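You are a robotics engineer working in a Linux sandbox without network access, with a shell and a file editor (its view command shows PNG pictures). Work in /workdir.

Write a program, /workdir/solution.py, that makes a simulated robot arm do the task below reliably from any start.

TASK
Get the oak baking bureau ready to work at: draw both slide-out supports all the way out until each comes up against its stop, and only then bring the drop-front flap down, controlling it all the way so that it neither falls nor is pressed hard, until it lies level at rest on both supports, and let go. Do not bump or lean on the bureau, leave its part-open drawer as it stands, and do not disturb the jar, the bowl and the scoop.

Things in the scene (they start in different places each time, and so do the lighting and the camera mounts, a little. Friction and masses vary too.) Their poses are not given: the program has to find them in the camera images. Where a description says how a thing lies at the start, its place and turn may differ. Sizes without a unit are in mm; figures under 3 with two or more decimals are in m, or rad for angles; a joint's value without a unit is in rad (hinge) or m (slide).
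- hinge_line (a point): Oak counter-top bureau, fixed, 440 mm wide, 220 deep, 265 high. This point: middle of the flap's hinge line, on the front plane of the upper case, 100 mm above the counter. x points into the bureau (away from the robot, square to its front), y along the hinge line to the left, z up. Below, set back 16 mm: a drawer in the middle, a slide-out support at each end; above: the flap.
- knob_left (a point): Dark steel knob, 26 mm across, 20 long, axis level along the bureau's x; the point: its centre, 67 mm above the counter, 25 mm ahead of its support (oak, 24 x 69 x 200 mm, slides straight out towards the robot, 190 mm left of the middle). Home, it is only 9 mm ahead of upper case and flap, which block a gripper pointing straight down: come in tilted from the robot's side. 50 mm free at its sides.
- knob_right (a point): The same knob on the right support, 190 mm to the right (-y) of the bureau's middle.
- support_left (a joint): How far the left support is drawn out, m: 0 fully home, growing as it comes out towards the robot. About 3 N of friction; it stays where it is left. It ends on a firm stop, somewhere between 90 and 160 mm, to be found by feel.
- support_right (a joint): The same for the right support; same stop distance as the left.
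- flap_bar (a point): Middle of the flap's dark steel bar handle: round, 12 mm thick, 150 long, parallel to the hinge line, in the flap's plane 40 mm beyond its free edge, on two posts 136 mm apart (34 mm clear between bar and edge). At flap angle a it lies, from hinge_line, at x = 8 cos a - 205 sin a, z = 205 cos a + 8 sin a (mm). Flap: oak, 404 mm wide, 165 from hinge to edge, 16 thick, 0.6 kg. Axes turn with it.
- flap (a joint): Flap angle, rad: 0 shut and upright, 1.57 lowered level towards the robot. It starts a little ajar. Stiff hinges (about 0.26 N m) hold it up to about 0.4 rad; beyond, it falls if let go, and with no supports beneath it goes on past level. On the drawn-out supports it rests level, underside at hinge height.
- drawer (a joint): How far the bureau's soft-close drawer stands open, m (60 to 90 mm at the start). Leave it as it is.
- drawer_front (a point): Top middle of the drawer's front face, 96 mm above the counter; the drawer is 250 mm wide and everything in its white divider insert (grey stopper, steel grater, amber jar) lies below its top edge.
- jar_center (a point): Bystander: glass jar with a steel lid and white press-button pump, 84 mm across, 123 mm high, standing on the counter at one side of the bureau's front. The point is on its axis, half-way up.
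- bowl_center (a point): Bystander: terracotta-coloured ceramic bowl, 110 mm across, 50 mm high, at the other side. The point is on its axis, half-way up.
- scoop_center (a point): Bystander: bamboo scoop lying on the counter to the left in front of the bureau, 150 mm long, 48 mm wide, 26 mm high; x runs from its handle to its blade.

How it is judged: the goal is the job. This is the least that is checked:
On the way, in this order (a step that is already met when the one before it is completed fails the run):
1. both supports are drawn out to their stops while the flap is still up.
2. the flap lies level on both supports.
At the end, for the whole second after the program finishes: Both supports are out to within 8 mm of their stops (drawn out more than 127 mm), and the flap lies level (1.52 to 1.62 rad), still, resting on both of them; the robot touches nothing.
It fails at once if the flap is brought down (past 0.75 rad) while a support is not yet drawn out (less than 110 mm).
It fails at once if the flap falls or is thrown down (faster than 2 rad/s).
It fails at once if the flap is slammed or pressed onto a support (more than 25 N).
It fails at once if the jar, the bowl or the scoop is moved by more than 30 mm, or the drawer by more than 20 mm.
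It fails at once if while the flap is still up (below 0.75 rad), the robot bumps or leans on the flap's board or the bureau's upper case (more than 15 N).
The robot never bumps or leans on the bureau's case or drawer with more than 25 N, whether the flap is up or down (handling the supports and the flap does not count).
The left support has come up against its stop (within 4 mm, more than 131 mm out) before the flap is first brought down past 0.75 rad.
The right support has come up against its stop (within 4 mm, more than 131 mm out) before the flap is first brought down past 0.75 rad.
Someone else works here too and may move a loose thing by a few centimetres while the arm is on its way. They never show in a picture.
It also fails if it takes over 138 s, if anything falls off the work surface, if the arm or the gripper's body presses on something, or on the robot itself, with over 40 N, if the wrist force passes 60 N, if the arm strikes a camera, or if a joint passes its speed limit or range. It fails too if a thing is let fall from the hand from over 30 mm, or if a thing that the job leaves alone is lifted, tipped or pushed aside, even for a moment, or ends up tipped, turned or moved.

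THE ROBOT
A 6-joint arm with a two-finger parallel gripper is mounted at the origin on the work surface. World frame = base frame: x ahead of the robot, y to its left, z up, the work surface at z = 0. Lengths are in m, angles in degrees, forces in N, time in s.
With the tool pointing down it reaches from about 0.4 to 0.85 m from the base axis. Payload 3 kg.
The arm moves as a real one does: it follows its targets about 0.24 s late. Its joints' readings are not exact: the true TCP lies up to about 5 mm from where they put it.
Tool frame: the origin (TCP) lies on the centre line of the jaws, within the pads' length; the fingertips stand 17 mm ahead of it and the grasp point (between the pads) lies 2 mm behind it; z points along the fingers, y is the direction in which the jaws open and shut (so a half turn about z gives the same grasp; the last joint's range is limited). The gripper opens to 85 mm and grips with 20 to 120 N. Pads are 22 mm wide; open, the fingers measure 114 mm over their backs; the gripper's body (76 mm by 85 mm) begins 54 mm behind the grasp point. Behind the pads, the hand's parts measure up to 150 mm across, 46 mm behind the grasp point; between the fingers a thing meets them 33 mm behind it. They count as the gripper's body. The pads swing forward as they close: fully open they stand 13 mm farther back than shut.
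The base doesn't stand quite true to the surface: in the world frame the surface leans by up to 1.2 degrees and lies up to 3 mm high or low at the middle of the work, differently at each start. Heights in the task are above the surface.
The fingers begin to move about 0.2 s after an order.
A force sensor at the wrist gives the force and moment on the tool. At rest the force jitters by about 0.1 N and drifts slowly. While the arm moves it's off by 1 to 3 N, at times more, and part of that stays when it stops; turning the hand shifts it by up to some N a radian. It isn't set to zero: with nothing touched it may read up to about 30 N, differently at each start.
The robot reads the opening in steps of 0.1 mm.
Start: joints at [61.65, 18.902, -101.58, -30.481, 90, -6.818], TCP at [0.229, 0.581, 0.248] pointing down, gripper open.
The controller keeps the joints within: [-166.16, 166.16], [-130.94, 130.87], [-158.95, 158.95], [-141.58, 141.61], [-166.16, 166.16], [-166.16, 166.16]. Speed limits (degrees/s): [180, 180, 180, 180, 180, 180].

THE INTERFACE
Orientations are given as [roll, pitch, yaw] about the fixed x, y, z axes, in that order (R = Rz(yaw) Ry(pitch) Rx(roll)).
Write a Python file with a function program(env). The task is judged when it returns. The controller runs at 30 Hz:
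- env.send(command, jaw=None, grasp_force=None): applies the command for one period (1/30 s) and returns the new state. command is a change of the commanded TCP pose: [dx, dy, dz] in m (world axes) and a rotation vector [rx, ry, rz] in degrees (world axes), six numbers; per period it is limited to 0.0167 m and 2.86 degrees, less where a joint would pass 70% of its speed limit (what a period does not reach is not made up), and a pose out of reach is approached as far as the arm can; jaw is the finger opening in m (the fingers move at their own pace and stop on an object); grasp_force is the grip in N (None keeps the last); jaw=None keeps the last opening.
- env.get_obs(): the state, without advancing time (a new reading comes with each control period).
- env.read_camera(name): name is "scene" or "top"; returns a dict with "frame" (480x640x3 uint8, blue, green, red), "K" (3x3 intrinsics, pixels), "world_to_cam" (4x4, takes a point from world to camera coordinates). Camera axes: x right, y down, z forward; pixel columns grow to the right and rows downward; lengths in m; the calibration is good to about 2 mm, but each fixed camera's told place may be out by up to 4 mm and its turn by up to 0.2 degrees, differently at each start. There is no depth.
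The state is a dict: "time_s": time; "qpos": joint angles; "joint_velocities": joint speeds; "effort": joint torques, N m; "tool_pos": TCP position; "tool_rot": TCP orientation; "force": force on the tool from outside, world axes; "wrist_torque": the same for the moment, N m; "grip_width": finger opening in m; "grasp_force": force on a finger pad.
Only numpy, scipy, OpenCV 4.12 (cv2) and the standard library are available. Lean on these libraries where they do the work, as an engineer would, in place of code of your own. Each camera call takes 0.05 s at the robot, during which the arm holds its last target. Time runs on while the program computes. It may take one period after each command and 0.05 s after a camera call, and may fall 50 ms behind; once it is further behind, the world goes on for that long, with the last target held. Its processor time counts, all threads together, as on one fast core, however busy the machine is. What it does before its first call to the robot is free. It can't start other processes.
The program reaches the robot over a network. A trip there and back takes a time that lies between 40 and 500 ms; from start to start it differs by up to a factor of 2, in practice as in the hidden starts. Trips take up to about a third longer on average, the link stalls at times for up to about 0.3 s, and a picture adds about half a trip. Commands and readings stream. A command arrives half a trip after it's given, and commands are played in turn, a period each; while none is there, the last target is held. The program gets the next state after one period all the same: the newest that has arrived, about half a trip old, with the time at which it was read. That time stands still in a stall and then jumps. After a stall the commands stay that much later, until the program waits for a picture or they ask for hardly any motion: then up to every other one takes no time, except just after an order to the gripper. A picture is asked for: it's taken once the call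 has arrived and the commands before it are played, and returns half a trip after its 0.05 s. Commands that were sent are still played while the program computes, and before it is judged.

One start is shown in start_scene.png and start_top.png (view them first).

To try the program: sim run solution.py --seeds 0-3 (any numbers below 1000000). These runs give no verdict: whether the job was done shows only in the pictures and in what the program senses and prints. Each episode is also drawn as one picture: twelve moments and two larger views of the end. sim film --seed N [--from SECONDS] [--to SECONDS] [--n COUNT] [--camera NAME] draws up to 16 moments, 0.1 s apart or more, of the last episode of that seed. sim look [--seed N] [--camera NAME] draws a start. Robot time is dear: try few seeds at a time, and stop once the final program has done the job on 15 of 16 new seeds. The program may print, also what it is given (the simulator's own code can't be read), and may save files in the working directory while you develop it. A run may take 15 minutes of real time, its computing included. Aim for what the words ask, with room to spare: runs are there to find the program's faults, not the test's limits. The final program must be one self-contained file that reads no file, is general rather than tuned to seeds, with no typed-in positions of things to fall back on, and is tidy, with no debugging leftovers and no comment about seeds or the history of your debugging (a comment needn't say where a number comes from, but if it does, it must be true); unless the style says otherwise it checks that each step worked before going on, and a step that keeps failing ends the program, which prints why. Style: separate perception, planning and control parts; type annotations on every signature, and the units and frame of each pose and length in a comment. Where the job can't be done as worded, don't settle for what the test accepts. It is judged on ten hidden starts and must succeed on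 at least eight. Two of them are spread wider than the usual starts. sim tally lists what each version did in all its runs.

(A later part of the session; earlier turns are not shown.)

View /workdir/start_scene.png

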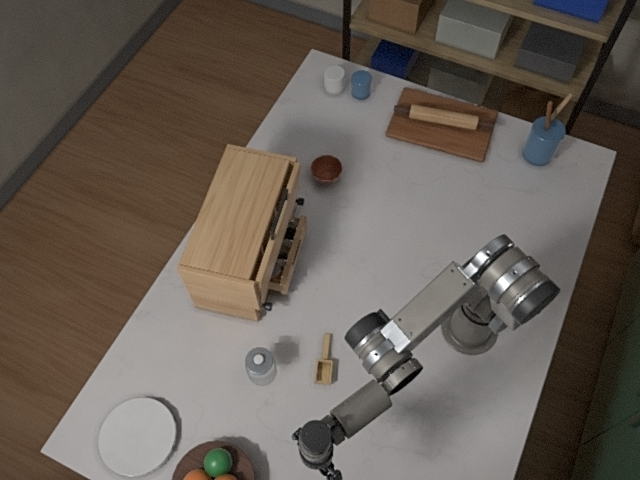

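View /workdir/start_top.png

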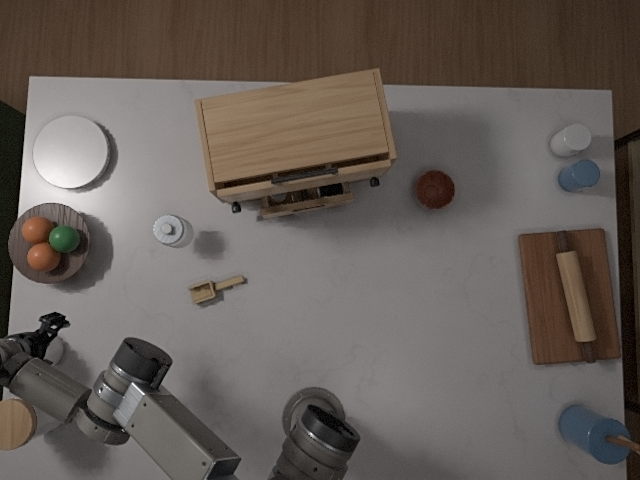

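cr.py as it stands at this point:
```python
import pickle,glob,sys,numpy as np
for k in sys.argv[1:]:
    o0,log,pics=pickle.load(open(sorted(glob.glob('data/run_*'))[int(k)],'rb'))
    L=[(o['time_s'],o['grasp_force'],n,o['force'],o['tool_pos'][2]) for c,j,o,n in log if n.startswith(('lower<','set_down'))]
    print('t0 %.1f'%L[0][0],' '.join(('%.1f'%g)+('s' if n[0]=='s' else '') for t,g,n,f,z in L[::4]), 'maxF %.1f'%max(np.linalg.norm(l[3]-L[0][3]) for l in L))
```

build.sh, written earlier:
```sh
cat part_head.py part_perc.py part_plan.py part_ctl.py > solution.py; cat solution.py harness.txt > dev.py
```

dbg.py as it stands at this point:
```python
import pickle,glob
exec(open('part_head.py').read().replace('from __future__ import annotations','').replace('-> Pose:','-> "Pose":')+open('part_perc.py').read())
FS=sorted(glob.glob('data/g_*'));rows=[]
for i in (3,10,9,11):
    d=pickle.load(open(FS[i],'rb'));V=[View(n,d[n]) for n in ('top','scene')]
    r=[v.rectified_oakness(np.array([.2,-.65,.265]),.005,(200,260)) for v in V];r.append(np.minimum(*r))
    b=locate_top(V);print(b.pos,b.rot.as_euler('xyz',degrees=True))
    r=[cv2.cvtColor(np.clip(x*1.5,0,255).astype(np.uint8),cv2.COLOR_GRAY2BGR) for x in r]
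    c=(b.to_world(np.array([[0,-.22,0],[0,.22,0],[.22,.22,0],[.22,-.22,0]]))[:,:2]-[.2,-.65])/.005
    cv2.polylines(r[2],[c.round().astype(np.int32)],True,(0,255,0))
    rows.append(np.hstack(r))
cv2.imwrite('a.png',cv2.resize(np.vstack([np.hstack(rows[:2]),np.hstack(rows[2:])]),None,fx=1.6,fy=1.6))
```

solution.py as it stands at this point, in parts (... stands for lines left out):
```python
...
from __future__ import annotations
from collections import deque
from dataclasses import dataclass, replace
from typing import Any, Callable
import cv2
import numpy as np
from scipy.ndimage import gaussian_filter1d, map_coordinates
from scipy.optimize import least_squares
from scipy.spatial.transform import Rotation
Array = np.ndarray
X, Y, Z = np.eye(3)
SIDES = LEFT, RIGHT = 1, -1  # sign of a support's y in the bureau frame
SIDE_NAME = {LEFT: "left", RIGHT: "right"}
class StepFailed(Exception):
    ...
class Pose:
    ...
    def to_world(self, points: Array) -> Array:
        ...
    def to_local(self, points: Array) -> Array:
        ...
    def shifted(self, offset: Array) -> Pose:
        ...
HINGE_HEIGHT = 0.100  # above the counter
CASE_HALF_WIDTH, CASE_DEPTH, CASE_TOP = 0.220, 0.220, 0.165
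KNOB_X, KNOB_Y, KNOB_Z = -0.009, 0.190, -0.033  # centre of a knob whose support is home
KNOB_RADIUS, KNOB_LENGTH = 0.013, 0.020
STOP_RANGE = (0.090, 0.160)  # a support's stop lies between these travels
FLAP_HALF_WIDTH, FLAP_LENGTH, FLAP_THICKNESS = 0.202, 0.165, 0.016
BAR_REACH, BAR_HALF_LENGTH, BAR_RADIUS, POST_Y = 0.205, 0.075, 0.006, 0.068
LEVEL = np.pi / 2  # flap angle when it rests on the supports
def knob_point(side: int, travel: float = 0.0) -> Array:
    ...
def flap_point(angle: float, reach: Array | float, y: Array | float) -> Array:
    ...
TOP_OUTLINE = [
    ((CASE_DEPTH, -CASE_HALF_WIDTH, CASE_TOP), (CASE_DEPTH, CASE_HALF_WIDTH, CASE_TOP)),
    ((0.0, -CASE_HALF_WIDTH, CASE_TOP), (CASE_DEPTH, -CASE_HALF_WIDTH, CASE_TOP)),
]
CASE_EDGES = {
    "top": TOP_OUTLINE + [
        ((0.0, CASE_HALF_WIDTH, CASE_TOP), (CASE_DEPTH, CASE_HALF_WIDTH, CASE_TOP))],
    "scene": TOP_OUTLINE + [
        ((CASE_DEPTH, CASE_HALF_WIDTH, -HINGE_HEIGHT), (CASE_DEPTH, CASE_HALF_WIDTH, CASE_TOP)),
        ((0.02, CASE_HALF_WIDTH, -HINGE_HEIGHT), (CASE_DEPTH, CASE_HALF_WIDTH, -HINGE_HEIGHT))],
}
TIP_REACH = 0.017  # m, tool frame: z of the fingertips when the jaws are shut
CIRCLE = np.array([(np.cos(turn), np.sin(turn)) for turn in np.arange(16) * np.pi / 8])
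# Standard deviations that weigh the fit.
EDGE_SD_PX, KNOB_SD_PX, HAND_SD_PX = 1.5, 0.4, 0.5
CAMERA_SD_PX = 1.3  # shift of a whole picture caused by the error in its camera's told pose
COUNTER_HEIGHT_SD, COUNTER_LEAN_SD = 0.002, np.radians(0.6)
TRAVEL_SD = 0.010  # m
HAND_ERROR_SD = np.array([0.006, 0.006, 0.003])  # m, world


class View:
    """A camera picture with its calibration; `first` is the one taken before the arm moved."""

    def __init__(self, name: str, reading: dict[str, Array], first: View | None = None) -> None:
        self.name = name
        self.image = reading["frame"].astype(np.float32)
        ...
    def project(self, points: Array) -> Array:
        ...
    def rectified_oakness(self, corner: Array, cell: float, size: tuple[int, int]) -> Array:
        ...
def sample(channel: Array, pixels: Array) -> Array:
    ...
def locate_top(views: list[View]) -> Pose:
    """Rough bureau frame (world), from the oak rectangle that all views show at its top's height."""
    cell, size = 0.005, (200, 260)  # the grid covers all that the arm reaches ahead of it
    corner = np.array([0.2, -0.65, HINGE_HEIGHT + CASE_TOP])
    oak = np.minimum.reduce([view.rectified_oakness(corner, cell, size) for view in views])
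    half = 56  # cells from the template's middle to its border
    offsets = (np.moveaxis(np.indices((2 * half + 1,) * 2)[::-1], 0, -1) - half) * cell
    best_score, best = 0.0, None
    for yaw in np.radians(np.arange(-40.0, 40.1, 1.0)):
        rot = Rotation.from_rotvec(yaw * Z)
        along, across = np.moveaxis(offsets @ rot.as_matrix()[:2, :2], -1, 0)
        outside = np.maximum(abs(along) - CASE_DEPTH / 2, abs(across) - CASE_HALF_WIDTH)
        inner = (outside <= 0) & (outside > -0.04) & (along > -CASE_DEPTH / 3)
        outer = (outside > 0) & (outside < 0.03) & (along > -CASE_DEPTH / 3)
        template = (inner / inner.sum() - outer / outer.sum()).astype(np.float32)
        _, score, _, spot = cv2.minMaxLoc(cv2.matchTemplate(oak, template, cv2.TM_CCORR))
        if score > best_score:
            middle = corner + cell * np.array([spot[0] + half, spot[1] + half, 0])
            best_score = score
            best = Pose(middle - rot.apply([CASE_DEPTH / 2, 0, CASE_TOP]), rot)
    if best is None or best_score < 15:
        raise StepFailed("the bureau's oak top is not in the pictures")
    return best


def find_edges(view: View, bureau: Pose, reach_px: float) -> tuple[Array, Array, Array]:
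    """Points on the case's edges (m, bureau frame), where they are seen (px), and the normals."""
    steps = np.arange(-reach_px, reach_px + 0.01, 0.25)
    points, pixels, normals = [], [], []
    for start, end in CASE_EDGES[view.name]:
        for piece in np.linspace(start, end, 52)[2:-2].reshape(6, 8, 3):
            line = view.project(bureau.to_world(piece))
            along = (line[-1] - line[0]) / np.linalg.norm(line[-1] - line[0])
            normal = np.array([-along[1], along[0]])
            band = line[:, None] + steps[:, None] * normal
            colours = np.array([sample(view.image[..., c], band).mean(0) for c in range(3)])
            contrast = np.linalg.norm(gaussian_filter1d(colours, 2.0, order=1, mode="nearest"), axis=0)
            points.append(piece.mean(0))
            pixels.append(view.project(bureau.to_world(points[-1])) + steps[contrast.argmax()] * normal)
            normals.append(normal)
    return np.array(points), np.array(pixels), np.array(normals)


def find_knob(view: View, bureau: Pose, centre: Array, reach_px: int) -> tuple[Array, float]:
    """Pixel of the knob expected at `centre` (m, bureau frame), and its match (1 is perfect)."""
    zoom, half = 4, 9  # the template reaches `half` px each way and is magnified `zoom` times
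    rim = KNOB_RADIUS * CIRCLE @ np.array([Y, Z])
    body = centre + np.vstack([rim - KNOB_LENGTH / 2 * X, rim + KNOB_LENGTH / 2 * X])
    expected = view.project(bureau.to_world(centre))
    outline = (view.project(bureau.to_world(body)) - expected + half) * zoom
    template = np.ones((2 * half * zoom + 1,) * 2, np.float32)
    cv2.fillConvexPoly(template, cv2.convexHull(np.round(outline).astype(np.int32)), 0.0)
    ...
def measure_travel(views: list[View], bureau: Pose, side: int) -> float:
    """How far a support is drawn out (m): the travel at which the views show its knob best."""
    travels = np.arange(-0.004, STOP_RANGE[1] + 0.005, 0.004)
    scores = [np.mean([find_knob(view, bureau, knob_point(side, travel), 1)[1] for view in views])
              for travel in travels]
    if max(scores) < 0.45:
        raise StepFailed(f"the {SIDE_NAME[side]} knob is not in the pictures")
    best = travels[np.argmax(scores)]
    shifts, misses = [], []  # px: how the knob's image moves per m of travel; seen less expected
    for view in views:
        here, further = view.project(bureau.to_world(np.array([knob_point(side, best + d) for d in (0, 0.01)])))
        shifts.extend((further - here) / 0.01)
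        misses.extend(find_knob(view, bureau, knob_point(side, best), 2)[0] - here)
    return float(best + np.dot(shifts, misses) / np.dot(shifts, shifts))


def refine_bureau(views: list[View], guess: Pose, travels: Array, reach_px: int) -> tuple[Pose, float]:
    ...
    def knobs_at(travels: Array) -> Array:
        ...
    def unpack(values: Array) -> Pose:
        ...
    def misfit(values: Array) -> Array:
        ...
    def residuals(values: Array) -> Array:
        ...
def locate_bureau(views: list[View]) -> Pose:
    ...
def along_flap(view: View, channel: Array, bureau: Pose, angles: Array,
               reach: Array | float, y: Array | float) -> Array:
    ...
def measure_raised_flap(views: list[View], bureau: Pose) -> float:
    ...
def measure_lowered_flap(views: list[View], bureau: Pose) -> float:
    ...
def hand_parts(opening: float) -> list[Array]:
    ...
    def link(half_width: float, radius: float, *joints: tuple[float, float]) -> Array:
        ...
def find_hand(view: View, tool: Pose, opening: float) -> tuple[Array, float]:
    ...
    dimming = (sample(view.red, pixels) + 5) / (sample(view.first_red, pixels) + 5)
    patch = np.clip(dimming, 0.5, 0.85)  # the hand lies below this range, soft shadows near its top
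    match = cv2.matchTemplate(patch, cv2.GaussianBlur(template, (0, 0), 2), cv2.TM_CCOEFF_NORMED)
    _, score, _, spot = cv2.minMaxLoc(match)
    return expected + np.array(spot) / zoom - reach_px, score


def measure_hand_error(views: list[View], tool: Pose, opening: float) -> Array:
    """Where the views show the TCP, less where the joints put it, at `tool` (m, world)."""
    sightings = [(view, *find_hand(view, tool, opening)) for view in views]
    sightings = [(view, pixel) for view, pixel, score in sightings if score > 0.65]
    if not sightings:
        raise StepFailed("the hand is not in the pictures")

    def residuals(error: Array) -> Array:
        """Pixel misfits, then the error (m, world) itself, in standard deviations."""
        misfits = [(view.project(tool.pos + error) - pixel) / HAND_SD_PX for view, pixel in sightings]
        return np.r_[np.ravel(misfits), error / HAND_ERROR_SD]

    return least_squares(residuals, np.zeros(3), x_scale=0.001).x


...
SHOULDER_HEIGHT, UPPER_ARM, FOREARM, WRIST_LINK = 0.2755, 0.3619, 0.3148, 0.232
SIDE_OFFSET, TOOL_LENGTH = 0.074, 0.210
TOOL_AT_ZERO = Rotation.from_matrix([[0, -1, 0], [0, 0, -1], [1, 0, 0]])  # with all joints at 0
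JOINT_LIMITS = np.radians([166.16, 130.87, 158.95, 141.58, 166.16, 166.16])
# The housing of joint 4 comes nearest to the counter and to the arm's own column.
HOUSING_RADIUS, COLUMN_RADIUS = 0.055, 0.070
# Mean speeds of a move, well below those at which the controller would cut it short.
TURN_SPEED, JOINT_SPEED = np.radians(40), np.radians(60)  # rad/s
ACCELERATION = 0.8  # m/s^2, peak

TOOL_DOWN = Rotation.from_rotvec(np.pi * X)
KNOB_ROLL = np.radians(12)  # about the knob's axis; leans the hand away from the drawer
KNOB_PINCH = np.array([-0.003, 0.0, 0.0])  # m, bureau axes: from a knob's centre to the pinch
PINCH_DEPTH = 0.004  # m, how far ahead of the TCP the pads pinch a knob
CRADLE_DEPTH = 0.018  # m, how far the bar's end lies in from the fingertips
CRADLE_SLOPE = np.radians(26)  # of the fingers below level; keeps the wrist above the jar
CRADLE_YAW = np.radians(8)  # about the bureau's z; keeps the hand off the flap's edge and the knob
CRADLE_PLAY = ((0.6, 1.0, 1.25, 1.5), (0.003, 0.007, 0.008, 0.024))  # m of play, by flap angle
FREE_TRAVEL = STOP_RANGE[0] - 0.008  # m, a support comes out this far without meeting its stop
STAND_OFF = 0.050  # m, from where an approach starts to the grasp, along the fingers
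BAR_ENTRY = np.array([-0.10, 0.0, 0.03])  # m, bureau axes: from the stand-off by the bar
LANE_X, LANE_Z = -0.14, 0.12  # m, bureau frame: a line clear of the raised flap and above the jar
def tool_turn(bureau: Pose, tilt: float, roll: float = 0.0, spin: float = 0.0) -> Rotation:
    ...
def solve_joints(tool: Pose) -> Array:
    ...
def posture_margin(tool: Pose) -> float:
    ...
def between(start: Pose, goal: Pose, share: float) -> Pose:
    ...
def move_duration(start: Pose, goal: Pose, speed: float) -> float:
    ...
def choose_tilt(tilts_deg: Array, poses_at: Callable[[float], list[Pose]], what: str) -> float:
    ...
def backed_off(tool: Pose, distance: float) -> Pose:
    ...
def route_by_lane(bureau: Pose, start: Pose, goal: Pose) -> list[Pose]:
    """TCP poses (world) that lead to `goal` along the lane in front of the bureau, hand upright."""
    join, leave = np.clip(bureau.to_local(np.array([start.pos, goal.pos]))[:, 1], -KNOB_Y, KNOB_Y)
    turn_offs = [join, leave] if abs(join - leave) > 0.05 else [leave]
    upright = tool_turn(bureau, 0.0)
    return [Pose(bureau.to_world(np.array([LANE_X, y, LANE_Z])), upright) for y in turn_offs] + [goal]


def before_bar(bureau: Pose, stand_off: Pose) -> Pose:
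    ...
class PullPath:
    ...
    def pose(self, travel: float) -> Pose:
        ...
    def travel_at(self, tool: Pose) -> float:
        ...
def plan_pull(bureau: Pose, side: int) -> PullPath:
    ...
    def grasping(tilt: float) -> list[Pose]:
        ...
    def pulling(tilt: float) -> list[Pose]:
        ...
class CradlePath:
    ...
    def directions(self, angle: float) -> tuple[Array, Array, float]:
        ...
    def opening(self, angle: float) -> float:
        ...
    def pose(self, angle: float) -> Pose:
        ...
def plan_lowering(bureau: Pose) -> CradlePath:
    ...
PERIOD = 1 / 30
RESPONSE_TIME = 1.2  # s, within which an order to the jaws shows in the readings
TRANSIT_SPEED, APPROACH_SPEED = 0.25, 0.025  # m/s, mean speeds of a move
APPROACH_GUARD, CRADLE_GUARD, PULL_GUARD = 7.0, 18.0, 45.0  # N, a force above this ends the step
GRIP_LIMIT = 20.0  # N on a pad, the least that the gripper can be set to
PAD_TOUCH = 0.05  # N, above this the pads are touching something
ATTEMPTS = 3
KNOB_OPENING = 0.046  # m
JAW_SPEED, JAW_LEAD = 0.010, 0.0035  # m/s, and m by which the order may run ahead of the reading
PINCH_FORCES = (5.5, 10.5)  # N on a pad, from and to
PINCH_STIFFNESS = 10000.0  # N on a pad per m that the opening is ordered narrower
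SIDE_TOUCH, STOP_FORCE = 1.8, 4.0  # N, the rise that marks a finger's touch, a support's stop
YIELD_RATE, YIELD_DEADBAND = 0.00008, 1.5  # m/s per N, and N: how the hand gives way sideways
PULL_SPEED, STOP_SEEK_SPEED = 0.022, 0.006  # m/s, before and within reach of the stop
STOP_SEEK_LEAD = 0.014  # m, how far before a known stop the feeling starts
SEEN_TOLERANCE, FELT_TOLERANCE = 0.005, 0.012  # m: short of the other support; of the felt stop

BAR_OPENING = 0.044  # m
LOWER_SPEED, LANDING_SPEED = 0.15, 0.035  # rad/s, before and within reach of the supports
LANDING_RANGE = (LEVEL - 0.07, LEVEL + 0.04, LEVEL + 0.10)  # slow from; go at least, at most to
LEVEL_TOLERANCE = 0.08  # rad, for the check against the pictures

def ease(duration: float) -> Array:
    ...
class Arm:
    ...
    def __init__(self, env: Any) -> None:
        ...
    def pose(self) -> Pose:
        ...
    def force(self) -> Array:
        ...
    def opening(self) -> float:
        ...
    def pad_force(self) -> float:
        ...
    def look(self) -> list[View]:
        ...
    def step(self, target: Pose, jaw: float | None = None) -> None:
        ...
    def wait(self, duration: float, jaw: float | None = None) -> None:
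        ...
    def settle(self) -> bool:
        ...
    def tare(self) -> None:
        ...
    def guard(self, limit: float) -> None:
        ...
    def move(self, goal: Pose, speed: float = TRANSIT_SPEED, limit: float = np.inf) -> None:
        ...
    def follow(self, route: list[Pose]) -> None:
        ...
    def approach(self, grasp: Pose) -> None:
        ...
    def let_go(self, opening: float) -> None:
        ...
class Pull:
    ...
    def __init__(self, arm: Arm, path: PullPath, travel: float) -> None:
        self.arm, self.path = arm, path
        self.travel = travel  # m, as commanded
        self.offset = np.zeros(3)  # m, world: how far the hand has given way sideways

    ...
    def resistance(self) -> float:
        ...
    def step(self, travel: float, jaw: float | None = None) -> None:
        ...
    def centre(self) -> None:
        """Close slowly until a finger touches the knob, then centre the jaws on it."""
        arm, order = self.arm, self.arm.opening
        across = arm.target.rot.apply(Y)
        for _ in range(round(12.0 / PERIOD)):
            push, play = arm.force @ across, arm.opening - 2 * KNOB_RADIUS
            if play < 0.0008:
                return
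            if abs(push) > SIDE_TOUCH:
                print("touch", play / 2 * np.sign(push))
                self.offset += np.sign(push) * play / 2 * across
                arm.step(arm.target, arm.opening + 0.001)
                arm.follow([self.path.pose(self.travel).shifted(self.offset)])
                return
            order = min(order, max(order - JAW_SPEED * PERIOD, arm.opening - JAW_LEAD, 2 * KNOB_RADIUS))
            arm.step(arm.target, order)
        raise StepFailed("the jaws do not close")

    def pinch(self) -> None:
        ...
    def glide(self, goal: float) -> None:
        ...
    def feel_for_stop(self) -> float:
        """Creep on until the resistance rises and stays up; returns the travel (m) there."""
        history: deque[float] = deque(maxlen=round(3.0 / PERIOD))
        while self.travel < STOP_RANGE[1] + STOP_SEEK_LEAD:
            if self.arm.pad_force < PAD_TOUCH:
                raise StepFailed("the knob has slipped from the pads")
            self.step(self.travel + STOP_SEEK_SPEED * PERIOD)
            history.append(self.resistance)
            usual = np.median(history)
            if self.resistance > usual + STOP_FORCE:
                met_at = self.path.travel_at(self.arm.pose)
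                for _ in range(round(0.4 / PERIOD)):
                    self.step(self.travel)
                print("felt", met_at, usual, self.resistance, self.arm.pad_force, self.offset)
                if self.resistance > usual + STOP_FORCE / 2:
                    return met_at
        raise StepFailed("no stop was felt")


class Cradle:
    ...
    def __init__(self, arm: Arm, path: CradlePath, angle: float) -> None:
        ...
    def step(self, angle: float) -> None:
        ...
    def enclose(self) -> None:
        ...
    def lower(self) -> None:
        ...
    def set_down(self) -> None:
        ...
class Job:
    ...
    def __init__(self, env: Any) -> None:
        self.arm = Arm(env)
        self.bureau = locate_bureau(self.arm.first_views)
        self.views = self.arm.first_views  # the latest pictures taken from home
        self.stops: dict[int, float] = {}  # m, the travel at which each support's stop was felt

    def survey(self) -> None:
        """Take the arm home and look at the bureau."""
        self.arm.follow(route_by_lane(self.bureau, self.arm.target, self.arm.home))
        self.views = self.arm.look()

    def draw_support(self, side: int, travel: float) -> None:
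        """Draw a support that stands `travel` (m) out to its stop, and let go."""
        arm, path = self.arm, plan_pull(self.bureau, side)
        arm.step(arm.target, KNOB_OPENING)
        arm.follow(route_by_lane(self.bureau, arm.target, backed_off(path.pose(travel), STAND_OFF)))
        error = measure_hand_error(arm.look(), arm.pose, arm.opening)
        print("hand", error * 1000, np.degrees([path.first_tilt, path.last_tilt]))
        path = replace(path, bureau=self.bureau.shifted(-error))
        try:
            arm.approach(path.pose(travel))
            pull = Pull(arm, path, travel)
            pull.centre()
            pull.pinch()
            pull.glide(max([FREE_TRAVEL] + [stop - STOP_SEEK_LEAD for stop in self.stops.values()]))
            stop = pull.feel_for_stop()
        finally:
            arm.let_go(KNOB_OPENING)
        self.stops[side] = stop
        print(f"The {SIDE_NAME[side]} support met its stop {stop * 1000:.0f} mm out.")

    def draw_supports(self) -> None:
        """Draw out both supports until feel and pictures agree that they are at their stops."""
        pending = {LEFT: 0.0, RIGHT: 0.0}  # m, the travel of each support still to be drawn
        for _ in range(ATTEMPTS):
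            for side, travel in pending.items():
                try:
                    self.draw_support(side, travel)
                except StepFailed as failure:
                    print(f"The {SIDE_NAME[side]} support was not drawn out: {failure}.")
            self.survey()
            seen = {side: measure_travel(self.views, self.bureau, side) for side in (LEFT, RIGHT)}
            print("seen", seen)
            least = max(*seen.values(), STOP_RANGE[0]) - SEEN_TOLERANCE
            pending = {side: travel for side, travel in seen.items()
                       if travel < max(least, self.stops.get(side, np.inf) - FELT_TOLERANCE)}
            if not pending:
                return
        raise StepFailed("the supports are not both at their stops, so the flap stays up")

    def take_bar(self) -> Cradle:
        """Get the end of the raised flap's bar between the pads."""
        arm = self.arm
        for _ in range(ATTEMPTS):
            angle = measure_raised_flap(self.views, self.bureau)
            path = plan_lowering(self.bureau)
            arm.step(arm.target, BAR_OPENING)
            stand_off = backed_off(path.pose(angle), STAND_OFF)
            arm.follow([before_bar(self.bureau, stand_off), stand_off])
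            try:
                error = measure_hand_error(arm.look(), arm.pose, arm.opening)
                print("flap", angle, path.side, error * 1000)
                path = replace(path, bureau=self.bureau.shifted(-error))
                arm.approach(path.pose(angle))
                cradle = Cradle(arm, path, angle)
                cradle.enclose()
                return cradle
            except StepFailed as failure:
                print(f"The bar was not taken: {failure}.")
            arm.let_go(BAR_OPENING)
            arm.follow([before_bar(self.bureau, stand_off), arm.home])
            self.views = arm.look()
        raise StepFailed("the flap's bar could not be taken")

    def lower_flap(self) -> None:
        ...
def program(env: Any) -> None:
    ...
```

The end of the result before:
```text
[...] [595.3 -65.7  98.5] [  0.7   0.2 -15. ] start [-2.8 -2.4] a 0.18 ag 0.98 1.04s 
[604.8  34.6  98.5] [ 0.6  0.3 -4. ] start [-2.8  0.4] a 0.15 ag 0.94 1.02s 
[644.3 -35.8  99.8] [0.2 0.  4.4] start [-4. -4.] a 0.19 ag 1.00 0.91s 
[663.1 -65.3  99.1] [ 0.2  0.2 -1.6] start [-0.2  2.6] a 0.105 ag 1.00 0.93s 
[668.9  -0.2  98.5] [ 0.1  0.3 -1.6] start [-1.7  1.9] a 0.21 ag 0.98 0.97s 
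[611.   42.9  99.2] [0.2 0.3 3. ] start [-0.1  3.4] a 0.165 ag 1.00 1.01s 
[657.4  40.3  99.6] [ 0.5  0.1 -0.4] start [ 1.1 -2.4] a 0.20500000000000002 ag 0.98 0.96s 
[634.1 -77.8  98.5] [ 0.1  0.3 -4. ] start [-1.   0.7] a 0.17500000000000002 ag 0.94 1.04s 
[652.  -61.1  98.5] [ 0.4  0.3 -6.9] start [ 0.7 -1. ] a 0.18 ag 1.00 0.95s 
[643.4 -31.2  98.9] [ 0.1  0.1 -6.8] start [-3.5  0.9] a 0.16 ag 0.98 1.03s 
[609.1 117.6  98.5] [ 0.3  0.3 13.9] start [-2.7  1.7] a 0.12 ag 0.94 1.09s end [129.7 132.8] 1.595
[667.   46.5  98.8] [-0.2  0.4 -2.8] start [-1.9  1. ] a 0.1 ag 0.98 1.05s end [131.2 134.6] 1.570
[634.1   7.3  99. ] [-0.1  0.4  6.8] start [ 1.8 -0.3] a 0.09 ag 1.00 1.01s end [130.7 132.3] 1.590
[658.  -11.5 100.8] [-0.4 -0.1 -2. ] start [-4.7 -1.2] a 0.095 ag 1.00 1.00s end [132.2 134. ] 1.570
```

```bash
cd /workdir; python3 - <<'E'
import re
s=open('part_perc.py').read()
a=s.index("def measure_hand_error")
s=s[:a]+'''def measure_hand_error(views: list[View], tool: Pose, opening: float, earlier: list[Array]) -> Array:
    """Where the views show the TCP, less where the joints put it (m, world).

    `tool` is the TCP pose as read (world) and `opening` that of the jaws (m). The result is
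    weighed against the `earlier` ones, which also stand in for it if the hand is hard to see.
    """
    sightings = [(view, *find_hand(view, tool, opening)) for view in views]
    sightings = [(view, pixel) for view, pixel, score in sightings if score > 0.65]
    if not sightings and not earlier:
        raise StepFailed("the hand is not in the pictures")
    expected, spread = (np.mean(earlier, axis=0), HAND_DRIFT_SD) if earlier else (np.zeros(3), HAND_ERROR_SD)

    def residuals(error: Array) -> Array:
        """Pixel misfits, then the departure of the error (m, world) from the expected one."""
        misfits = [(view.project(tool.pos + error) - pixel) / HAND_SD_PX for view, pixel in sightings]
        return np.r_[np.ravel(misfits), (error - expected) / spread]

    return least_squares(residuals, np.zeros(3), x_scale=0.001).x


'''
s=s.replace("# m, world\n","# m, world\nHAND_DRIFT_SD = 0.003  # m, change of the hand's error from one posture to another\n",1)
open('part_perc.py','w').write(s)
s=open('part_plan.py').read()
s=s.replace("KNOB_ROLL = np.radians(12)","KNOB_ROLL = np.radians(9)")
open('part_plan.py','w').write(s)
s=open('part_ctl.py').read()
s=re.sub(r'\n *print\("(touch|pinch|felt|bar|hand|seen|flap)".*','',s)
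s=s.replace("""                arm.follow([self.path.pose(self.travel).shifted(self.offset)])
                return
""","""                arm.move(self.path.pose(self.travel).shifted(self.offset))
                for _ in range(round(2.0 / PERIOD)):  # a joint may stick a while on so small a move
                    if abs((arm.pose.pos - arm.target.pos) @ across) > 0.0007:
                        arm.step(arm.target)
                return
""")
s=s.replace("usual + STOP_FORCE / 2","usual + 0.75 * STOP_FORCE").replace("SEEN_TOLERANCE, FELT_TOLERANCE = 0.005","SEEN_TOLERANCE, FELT_TOLERANCE = 0.007")
s=s.replace("        self.stops: dict","        self.hand_errors: list[Array] = []  # m, world: TCP as seen less TCP as read\n        self.stops: dict")
s=s.replace('''    def draw_support(self, side''','''    def bureau_for_hand(self) -> Pose:
        """The bureau frame (world) shifted so that the hand, as seen now, meets what it aims at."""
        arm = self.arm
        self.hand_errors.append(measure_hand_error(arm.look(), arm.pose, arm.opening, self.hand_errors))
        return self.bureau.shifted(-self.hand_errors[-1])

    def seen_travels(self) -> dict[int, float]:
        """How far each support stands out (m) in the latest pictures from home."""
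        return {side: measure_travel(self.views, self.bureau, side) for side in SIDES}

    def draw_support(self, side''')
s=s.replace("""        error = measure_hand_error(arm.look(), arm.pose, arm.opening)
        path = replace(path, bureau=self.bureau.shifted(-error))
        try:
""","""        try:
            path = replace(path, bureau=self.bureau_for_hand())
""").replace("""                error = measure_hand_error(arm.look(), arm.pose, arm.opening)
                path = replace(path, bureau=self.bureau.shifted(-error))
""","""                path = replace(path, bureau=self.bureau_for_hand())
""")
s=s.replace("pending = {LEFT: 0.0, RIGHT: 0.0}  # m, the travel of each support still to be drawn","pending = self.seen_travels()").replace("seen = {side: measure_travel(self.views, self.bureau, side) for side in (LEFT, RIGHT)}","seen = self.seen_travels()")
s=s.replace("""            if not pending:
                return""","""            if not pending:
                print(f"The pictures show them {seen[LEFT] * 1000:.0f} and {seen[RIGHT] * 1000:.0f} mm out.")
                return""")
open('part_ctl.py','w').write(s)
E
sh build.sh; sed -n '/^# Control/,$p' solution.py; awk 'length>110' solution.py
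```

```text
# Control
#
# The arm is stiff and its readings come late, so force feedback alone cannot keep a contact
# gentle. A knob is therefore only pinched, so that the pads slip before a force grows large, and
# the flap's bar is only cradled.
# ---------------------------------------------------------------------------------------------

PERIOD = 1 / 30
RESPONSE_TIME = 1.2  # s, within which an order to the jaws shows in the readings
TRANSIT_SPEED, APPROACH_SPEED = 0.25, 0.025  # m/s, mean speeds of a move
APPROACH_GUARD, CRADLE_GUARD, PULL_GUARD = 7.0, 18.0, 45.0  # N, a force above this ends the step
GRIP_LIMIT = 20.0  # N on a pad, the least that the gripper can be set to
PAD_TOUCH = 0.05  # N, above this the pads are touching something
ATTEMPTS = 3

KNOB_OPENING = 0.046  # m
JAW_SPEED, JAW_LEAD = 0.010, 0.0035  # m/s, and m by which the order may run ahead of the reading
PINCH_FORCES = (5.5, 10.5)  # N on a pad, from and to
PINCH_STIFFNESS = 10000.0  # N on a pad per m that the opening is ordered narrower
SIDE_TOUCH, STOP_FORCE = 1.8, 4.0  # N, the rise that marks a finger's touch, a support's stop
YIELD_RATE, YIELD_DEADBAND = 0.00008, 1.5  # m/s per N, and N: how the hand gives way sideways
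PULL_SPEED, STOP_SEEK_SPEED = 0.022, 0.006  # m/s, before and within reach of the stop
STOP_SEEK_LEAD = 0.014  # m, how far before a known stop the feeling starts
SEEN_TOLERANCE, FELT_TOLERANCE = 0.007, 0.012  # m: short of the other support; of the felt stop

BAR_OPENING = 0.044  # m
LOWER_SPEED, LANDING_SPEED = 0.15, 0.035  # rad/s, before and within reach of the supports
LANDING_RANGE = (LEVEL - 0.07, LEVEL + 0.04, LEVEL + 0.10)  # slow from; go at least, at most to
LEVEL_TOLERANCE = 0.08  # rad, for the check against the pictures


def ease(duration: float) -> Array:
    """Shares of the way, one per period, of a move that starts and ends gently."""
    count = max(2, int(np.ceil(duration / PERIOD)))
    return (1 - np.cos(np.pi * np.arange(1, count + 1) / count)) / 2


class Arm:
    """Streams TCP targets (world) to the robot and keeps its latest readings."""

    def __init__(self, env: Any) -> None:
        self.env = env
        self.state = env.get_obs()
        self.home = self.target = self.pose  # at home the arm hides nothing from the cameras
        self.forces = deque([np.asarray(self.state["force"])], maxlen=6)  # N, world, newest last
        self.zero = self.forces[-1]
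        self.first_views = [View(name, env.read_camera(name)) for name in CASE_EDGES]

    @property
    def pose(self) -> Pose:
        """The latest measured TCP pose (world)."""
        return Pose(np.asarray(self.state["tool_pos"]),
                    Rotation.from_euler("xyz", self.state["tool_rot"], degrees=True))

    @property
    def force(self) -> Array:
        """Force on the tool (N, world) since the last tare, lightly smoothed."""
        return np.mean(list(self.forces)[-2:], axis=0) - self.zero

    @property
    def opening(self) -> float:
        """The latest measured opening of the jaws (m)."""
        return float(self.state["grip_width"])

    @property
    def pad_force(self) -> float:
        """The latest measured force on a pad (N)."""
        return float(self.state["grasp_force"])

    def look(self) -> list[View]:
        """A new picture from each camera."""
        return [View(first.name, self.env.read_camera(first.name), first) for first in self.first_views]

    def step(self, target: Pose, jaw: float | None = None) -> None:
        """Command a TCP pose (world), and maybe an opening (m), for one period."""
        turn = (target.rot * self.target.rot.inv()).as_rotvec(degrees=True)
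        self.state = self.env.send(np.r_[target.pos - self.target.pos, turn], jaw, GRIP_LIMIT)
        self.target = target
        self.forces.append(np.asarray(self.state["force"]))

    def wait(self, duration: float, jaw: float | None = None) -> None:
        """Keep the target for `duration` (s), maybe with a new opening (m)."""
        for _ in range(round(duration / PERIOD)):
            self.step(self.target, jaw)

    def settle(self) -> bool:
        """Wait until the readings show the arm at rest; returns whether it is at its target."""
        recent: deque[Array] = deque(maxlen=6)
        for waited in np.arange(0.0, 5.0, PERIOD):
            read_at = self.state["time_s"]
            self.step(self.target)
            if self.state["time_s"] > read_at:
                recent.append(self.pose.pos)
            if len(recent) == recent.maxlen and np.ptp(recent, axis=0).max() < 0.0003:
                arrived = np.linalg.norm(recent[-1] - self.target.pos) < 0.0035
                if arrived or waited > 2.0:
                    return bool(arrived)
        raise StepFailed("the arm does not come to rest")

    def tare(self) -> None:
        """Take the present force, with the arm at rest and touching nothing, as zero."""
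        self.zero = np.mean(self.forces, axis=0)

    def guard(self, limit: float) -> None:
        """Fail if the force on the tool is above `limit` (N)."""
        if np.linalg.norm(self.force) > limit:
            raise StepFailed(f"the hand met a force of {np.linalg.norm(self.force):.0f} N")

    def move(self, goal: Pose, speed: float = TRANSIT_SPEED, limit: float = np.inf) -> None:
        """Go straight to a TCP pose (world) at a mean `speed` (m/s), under a force limit (N)."""
        start = self.target
        for share in ease(move_duration(start, goal, speed)):
            self.step(between(start, goal, share))
            self.guard(limit)

    def follow(self, route: list[Pose]) -> None:
        """Go through TCP poses (world) in free space and come to rest at the last."""
        for pose in route:
            self.move(pose)
        for _ in range(ATTEMPTS):
            if self.settle():
                return
            self.target = self.pose  # the controller has cut a move short: go on from here
            self.move(route[-1])
        raise StepFailed("the arm does not reach its target")

    def approach(self, grasp: Pose) -> None:
        """Bring the open jaws slowly to a TCP pose (world); fail on touching anything."""
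        self.tare()
        self.move(grasp, APPROACH_SPEED, APPROACH_GUARD)
        if not self.settle():
            raise StepFailed("the hand does not get to the handle")
        self.guard(APPROACH_GUARD)
        self.tare()

    def let_go(self, opening: float) -> None:
        """Open the jaws to `opening` (m) and back away along the fingers."""
        for _ in range(round(3.0 / PERIOD)):
            self.step(self.target, opening)
            if self.opening > opening - 0.002:
                self.move(backed_off(self.target, STAND_OFF))
                return
        raise StepFailed("the jaws do not open")


class Pull:
    """Draws out a support whose knob lies between the open jaws."""

    def __init__(self, arm: Arm, path: PullPath, travel: float) -> None:
        self.arm, self.path = arm, path
        self.travel = travel  # m, as commanded
        self.offset = np.zeros(3)  # m, world: how far the hand has given way sideways

    @property
    def resistance(self) -> float:
        """Force (N) with which the support holds back."""
        return float(self.arm.force @ self.path.bureau.rot.apply(X))

    def step(self, travel: float, jaw: float | None = None) -> None:
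        """Command one period at `travel` (m), maybe with a new opening (m)."""
        across = self.arm.target.rot.apply(Y)
        load = self.arm.force @ across
        excess = load - np.clip(load, -YIELD_DEADBAND, YIELD_DEADBAND)
        self.offset += YIELD_RATE * PERIOD * excess * across
        self.travel = travel
        self.arm.step(self.path.pose(travel).shifted(self.offset), jaw)
        self.arm.guard(PULL_GUARD)

    def centre(self) -> None:
        """Close slowly until a finger touches the knob, then centre the jaws on it."""
        arm, order = self.arm, self.arm.opening
        across = arm.target.rot.apply(Y)
        for _ in range(round(12.0 / PERIOD)):
            push, play = arm.force @ across, arm.opening - 2 * KNOB_RADIUS
            if play < 0.0008:
                return
            if abs(push) > SIDE_TOUCH:
                self.offset += np.sign(push) * play / 2 * across
                arm.step(arm.target, arm.opening + 0.001)
                arm.move(self.path.pose(self.travel).shifted(self.offset))
                for _ in range(round(2.0 / PERIOD)):  # a joint may stick a while on so small a move
                    if abs((arm.pose.pos - arm.target.pos) @ across) > 0.0007:
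                        arm.step(arm.target)
                return
            order = min(order, max(order - JAW_SPEED * PERIOD, arm.opening - JAW_LEAD, 2 * KNOB_RADIUS))
            arm.step(arm.target, order)
        raise StepFailed("the jaws do not close")

    def pinch(self) -> None:
        """Close on the knob until the pads press with a force within PINCH_FORCES."""
        aim = np.mean(PINCH_FORCES)
        order = 2 * KNOB_RADIUS - aim / PINCH_STIFFNESS
        for opening in np.arange(self.arm.opening, order, -2 * JAW_SPEED * PERIOD):
            self.step(self.travel, opening)
        for _ in range(4):
            for _ in range(round(RESPONSE_TIME / PERIOD)):
                self.step(self.travel, order)
            if PINCH_FORCES[0] <= self.arm.pad_force <= PINCH_FORCES[1]:
                return
            order += (self.arm.pad_force - aim) / PINCH_STIFFNESS
        if self.arm.pad_force < PINCH_FORCES[0] - 1:
            raise StepFailed("the jaws do not get hold of the knob")

    def glide(self, goal: float) -> None:
        """Draw on to the travel `goal` (m), if it lies ahead."""
        start = self.travel
        if goal > start:
            for share in ease((goal - start) / PULL_SPEED):
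                self.step(start + share * (goal - start))

    def feel_for_stop(self) -> float:
        """Creep on until the resistance rises and stays up; returns the travel (m) there."""
        history: deque[float] = deque(maxlen=round(3.0 / PERIOD))
        while self.travel < STOP_RANGE[1] + STOP_SEEK_LEAD:
            if self.arm.pad_force < PAD_TOUCH:
                raise StepFailed("the knob has slipped from the pads")
            self.step(self.travel + STOP_SEEK_SPEED * PERIOD)
            history.append(self.resistance)
            usual = np.median(history)
            if self.resistance > usual + STOP_FORCE:
                met_at = self.path.travel_at(self.arm.pose)
                for _ in range(round(0.4 / PERIOD)):
                    self.step(self.travel)
                if self.resistance > usual + 0.75 * STOP_FORCE:
                    return met_at
        raise StepFailed("no stop was felt")


class Cradle:
    """Lowers the flap, the end of whose bar lies between the open jaws."""

    def __init__(self, arm: Arm, path: CradlePath, angle: float) -> None:
        self.arm, self.path = arm, path
        self.angle = angle  # of the flap, as commanded

    def step(self, angle: float) -> None:
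        """Command one period with the flap at `angle`."""
        self.angle = angle
        self.arm.step(self.path.pose(angle), self.path.opening(angle))
        self.arm.guard(CRADLE_GUARD)

    def enclose(self) -> None:
        """Close on the bar once, to make sure that it is there, and ease off again."""
        arm = self.arm
        for opening in np.arange(arm.opening, BAR_RADIUS, -3 * JAW_SPEED * PERIOD):
            arm.step(arm.target, opening)
        arm.wait(RESPONSE_TIME)
        if arm.pad_force < GRIP_LIMIT / 2 or abs(arm.opening - 2 * BAR_RADIUS) > 0.004:
            raise StepFailed("the bar is not between the pads")
        arm.wait(0.4, self.path.opening(self.angle))

    def lower(self) -> None:
        """Swing the flap down to just above the supports."""
        start, carried = self.angle, False
        for share in ease((LANDING_RANGE[0] - start) / LOWER_SPEED):
            self.step(start + share * (LANDING_RANGE[0] - start))
            carried |= self.angle > LEVEL - 0.3 and self.arm.pad_force > PAD_TOUCH
        if not carried:
            raise StepFailed("the flap is not resting on the finger")

    def set_down(self) -> None:
        """Sink slowly until the supports have taken the flap's weight off the finger."""
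        loads: deque[float] = deque(maxlen=round(0.3 / PERIOD))
        while self.angle < LANDING_RANGE[2]:
            self.step(self.angle + LANDING_SPEED * PERIOD)
            loads.append(self.arm.pad_force)
            if self.angle > LANDING_RANGE[1] and max(loads) < PAD_TOUCH:
                return
        self.arm.wait(RESPONSE_TIME)
        if self.arm.pad_force > PAD_TOUCH:
            raise StepFailed("the supports do not take the flap's weight, so the hand stays under it")


# ---------------------------------------------------------------------------------------------
# The job
# ---------------------------------------------------------------------------------------------

class Job:
    """The steps of the job, each checked before the next begins."""

    def __init__(self, env: Any) -> None:
        self.arm = Arm(env)
        self.bureau = locate_bureau(self.arm.first_views)
        self.views = self.arm.first_views  # the latest pictures taken from home
        self.hand_errors: list[Array] = []  # m, world: TCP as seen less TCP as read
        self.stops: dict[int, float] = {}  # m, the travel at which each support's stop was felt

    def survey(self) -> None:
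        """Take the arm home and look at the bureau."""
        self.arm.follow(route_by_lane(self.bureau, self.arm.target, self.arm.home))
        self.views = self.arm.look()

    def bureau_for_hand(self) -> Pose:
        """The bureau frame (world) shifted so that the hand, as seen now, meets what it aims at."""
        arm = self.arm
        self.hand_errors.append(measure_hand_error(arm.look(), arm.pose, arm.opening, self.hand_errors))
        return self.bureau.shifted(-self.hand_errors[-1])

    def seen_travels(self) -> dict[int, float]:
        """How far each support stands out (m) in the latest pictures from home."""
        return {side: measure_travel(self.views, self.bureau, side) for side in SIDES}

    def draw_support(self, side: int, travel: float) -> None:
        """Draw a support that stands `travel` (m) out to its stop, and let go."""
        arm, path = self.arm, plan_pull(self.bureau, side)
        arm.step(arm.target, KNOB_OPENING)
        arm.follow(route_by_lane(self.bureau, arm.target, backed_off(path.pose(travel), STAND_OFF)))
        try:
            path = replace(path, bureau=self.bureau_for_hand())
            arm.approach(path.pose(travel))
            pull = Pull(arm, path, travel)
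            pull.centre()
            pull.pinch()
            pull.glide(max([FREE_TRAVEL] + [stop - STOP_SEEK_LEAD for stop in self.stops.values()]))
            stop = pull.feel_for_stop()
        finally:
            arm.let_go(KNOB_OPENING)
        self.stops[side] = stop
        print(f"The {SIDE_NAME[side]} support met its stop {stop * 1000:.0f} mm out.")

    def draw_supports(self) -> None:
        """Draw out both supports until feel and pictures agree that they are at their stops."""
        pending = self.seen_travels()
        for _ in range(ATTEMPTS):
            for side, travel in pending.items():
                try:
                    self.draw_support(side, travel)
                except StepFailed as failure:
                    print(f"The {SIDE_NAME[side]} support was not drawn out: {failure}.")
            self.survey()
            seen = self.seen_travels()
            least = max(*seen.values(), STOP_RANGE[0]) - SEEN_TOLERANCE
            pending = {side: travel for side, travel in seen.items()
                       if travel < max(least, self.stops.get(side, np.inf) - FELT_TOLERANCE)}
            if not pending:
                print(f"The pictures show them {seen[LEFT] * 1000:.0f} and {seen[RIGHT] * 1000:.0f} mm out.")
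                return
        raise StepFailed("the supports are not both at their stops, so the flap stays up")

    def take_bar(self) -> Cradle:
        """Get the end of the raised flap's bar between the pads."""
        arm = self.arm
        for _ in range(ATTEMPTS):
            angle = measure_raised_flap(self.views, self.bureau)
            path = plan_lowering(self.bureau)
            arm.step(arm.target, BAR_OPENING)
            stand_off = backed_off(path.pose(angle), STAND_OFF)
            arm.follow([before_bar(self.bureau, stand_off), stand_off])
            try:
                path = replace(path, bureau=self.bureau_for_hand())
                arm.approach(path.pose(angle))
                cradle = Cradle(arm, path, angle)
                cradle.enclose()
                return cradle
            except StepFailed as failure:
                print(f"The bar was not taken: {failure}.")
            arm.let_go(BAR_OPENING)
            arm.follow([before_bar(self.bureau, stand_off), arm.home])
            self.views = arm.look()
        raise StepFailed("the flap's bar could not be taken")

    def lower_flap(self) -> None:
        """Lower the flap onto the supports and leave it there."""
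        cradle = self.take_bar()
        cradle.lower()
        cradle.set_down()
        self.arm.let_go(cradle.path.opening(cradle.angle))
        self.survey()
        angle = measure_lowered_flap(self.views, self.bureau)
        if abs(angle - LEVEL) > LEVEL_TOLERANCE:
            raise StepFailed(f"the pictures show the flap at {angle:.2f} rad, not level")
        print(f"The flap rests on the supports; the pictures show it at {angle:.2f} rad.")


def program(env: Any) -> None:
    """Do the whole job; if a step keeps failing, say why and stop."""
    try:
        job = Job(env)
        job.draw_supports()
        job.lower_flap()
    except StepFailed as failure:
        print(f"Stopped: {failure}.")
        here, further = view.project(bureau.to_world(np.array([knob_point(side, best + d) for d in (0, 0.01)])))
    return sample(channel, view.project(bureau.to_world(points.reshape(-1, 3)))).reshape(len(angles), -1).mean(1)
```

```bash
cd /workdir; python3 - <<'E'
s=open('part_ctl.py').read()
def rep(a,b):
    global s
    assert a in s,a
    s=s.replace(a,b)
rep("usual = np.median(history)","usual = np.clip(np.median(history), *SLIDING_FORCES)")
rep("YIELD_RATE, YIELD_DEADBAND =","SLIDING_FORCES = (3.0, 6.5)  # N, from and to: what a sliding support may read as\nYIELD_RATE, YIELD_DEADBAND =")
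rep("if abs(push) > SIDE_TOUCH:","if abs(push) > SIDE_TOUCH and arm.pad_force > PAD_TOUCH:")
rep("7.0, 18.0, 45.0","7.0, 25.0, 45.0")
rep('''        """A new picture from each camera."""
        return [View(first.name, self.env.read_camera(first.name), first) for first in self.first_views]
''','''        """A new picture from each camera; brings the readings up to date as well."""
        views = [View(first.name, self.env.read_camera(first.name), first) for first in self.first_views]
        self.step(self.target)
        return views
''')
rep("ATTEMPTS = 3\n","REST_TOLERANCE, ARRIVAL_TOLERANCE = 0.0003, 0.0035  # m: TCP's wander at rest; its miss of the target\nJAW_TOLERANCE, BAR_TOLERANCE = 0.002, 0.004  # m: opening against the order; against the bar\nATTEMPTS = 3\n")
rep("max() < 0.0003","max() < REST_TOLERANCE");rep("target.pos) < 0.0035","target.pos) < ARRIVAL_TOLERANCE");rep("opening - 0.002:","opening - JAW_TOLERANCE:");rep("BAR_RADIUS) > 0.004","BAR_RADIUS) > BAR_TOLERANCE")
rep("JAW_SPEED, JAW_LEAD =","CENTRED = 0.0008  # m, play or sideways error below which the jaws count as centred on a knob\nJAW_SPEED, JAW_LEAD =")
rep("play < 0.0008","play < CENTRED");rep("across) > 0.0007","across) > CENTRED");rep("arm.opening + 0.001)","arm.opening + CENTRED)")
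rep("LANDING_RANGE = (LEVEL - 0.07, LEVEL + 0.04, LEVEL + 0.10)  # slow from; go at least, at most to","LANDING_RANGE = (LEVEL - 0.07, LEVEL + 0.04, LEVEL + 0.10)  # rad: slow from; at least to; at most to")
rep('''        """Swing the flap down to just above the supports."""''','''        """Swing the flap down to just above the supports, and check that the finger bears it."""''')
rep("        self.home = self.target = self.pose  # at home the arm hides nothing from the cameras\n","        self.home = self.pose  # world; here the arm hides nothing from the cameras\n        self.target = self.home  # world, the TCP pose last commanded\n")
rep("self.bureau = locate_bureau(self.arm.first_views)","self.bureau = locate_bureau(self.arm.first_views)  # world, as the cameras see it")
open('part_ctl.py','w').write(s)
s=open('part_perc.py').read()
rep("""        here, further = view.project(bureau.to_world(np.array([knob_point(side, best + d) for d in (0, 0.01)])))
        shifts.extend((further - here) / 0.01)
""","""        here = view.project(bureau.to_world(knob_point(side, best)))
        shifts.extend((view.project(bureau.to_world(knob_point(side, best + step))) - here) / step)
""")
rep("    travels = np.arange(-0.004, STOP_RANGE[1] + 0.005, 0.004)","    step = 0.004  # m\n    travels = np.arange(-step, STOP_RANGE[1] + 2 * step, step)")
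rep("""    return sample(channel, view.project(bureau.to_world(points.reshape(-1, 3)))).reshape(len(angles), -1).mean(1)""","""    pixels = view.project(bureau.to_world(points.reshape(-1, 3)))
    return sample(channel, pixels).reshape(len(angles), -1).mean(1)""")
rep("""    cell, size = 0.005, (200, 260)  # the grid covers all that the arm reaches ahead of it
    corner = np.array([0.2, -0.65, HINGE_HEIGHT + CASE_TOP])""","""    cell, size = 0.005, (200, 260)  # m, cells: a search grid over the counter ahead of the robot
    corner = np.array([0.2, -0.65, HINGE_HEIGHT + CASE_TOP])  # m, world""")
rep("abs(across) - CASE_HALF_WIDTH)\n","abs(across) - CASE_HALF_WIDTH)  # m\n")
rep("= 0.002, np.radians(0.6)\n","= 0.002, np.radians(0.6)  # m, rad\n")
open('part_perc.py','w').write(s)
s=open('part_plan.py').read()
rep("if abs(join - leave) > 0.05 else [leave]","if abs(join - leave) > 0.05 else [leave]  # m, bureau y")
rep("    bureau: Pose\n    side: int\n    first_tilt: float\n    last_tilt: float","    bureau: Pose  # world\n    side: int\n    first_tilt: float  # rad from upright, with the support home\n    last_tilt: float  # rad from upright, from FREE_TRAVEL on")
rep("    bureau: Pose\n    side: int\n\n","    bureau: Pose  # world\n    side: int\n\n")
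open('part_plan.py','w').write(s)
E
sh build.sh; cat solution.py > exp.py; cat >> exp.py <<'E'

def plan_lowering(bureau): return CradlePath(bureau,RIGHT)
_st=Pull.step; _n=[0]
def _step(self,travel,jaw=None):
    if travel>.1 and not _n[0]:
        _n[0]=1; raise StepFailed('injected')
    _st(self,travel,jaw)
Pull.step=_step
E
cat harness.txt >> exp.py; sim run exp.py --seeds 2; python3 cr.py -1
```

```text
seed 2: ran (116.16 s, 1.19 s of it while the program computed)
  peaks (forces smoothed over 0.04 s; joint_speed as a share of its limit): {'wrist_N': 22.68, 'joint_speed': 0.49}
  printed:
    The left support was not drawn out: injected.
    The right support met its stop 134 mm out.
    The left support met its stop 133 mm out.
    The pictures show them 132 and 132 mm out.
    The flap rests on the supports; the pictures show it at 1.56 rad.
    data/run_1799218376778.pkl
seed 2 drawn, picture: /workdir/pics/film_22_2.png
1 run
t0 95.1 20.4 0.0 0.0 0.0 0.0 0.0 0.0 0.5 0.6 0.6 0.5 0.5 0.5 0.5 0.5 0.5 0.4 0.4 0.4 0.4 0.3 0.3 0.3 0.2 0.2 0.1 0.1 0.1 0.1 0.0 0.0 0.0 0.3 0.1 0.1 0.1 0.1 0.2 0.2 0.2 0.3 0.3 0.3 0.3 0.3 0.3 0.3 0.4 0.5 0.5 0.5 0.3 0.3 0.5 0.3 0.3 0.5 0.5 0.4 0.5 0.5 0.5 0.4 0.5 0.5 0.4 0.5 0.5s 0.5s 0.5s 0.5s 0.5s 0.5s 0.5s 0.5s 0.5s 0.5s 0.5s 0.5s 0.5s 0.5s 0.5s 0.5s 0.5s 0.5s 0.0s 0.0s 0.0s 0.0s 0.0s maxF 4.2
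```

View /workdir/pics/film_22_2.png

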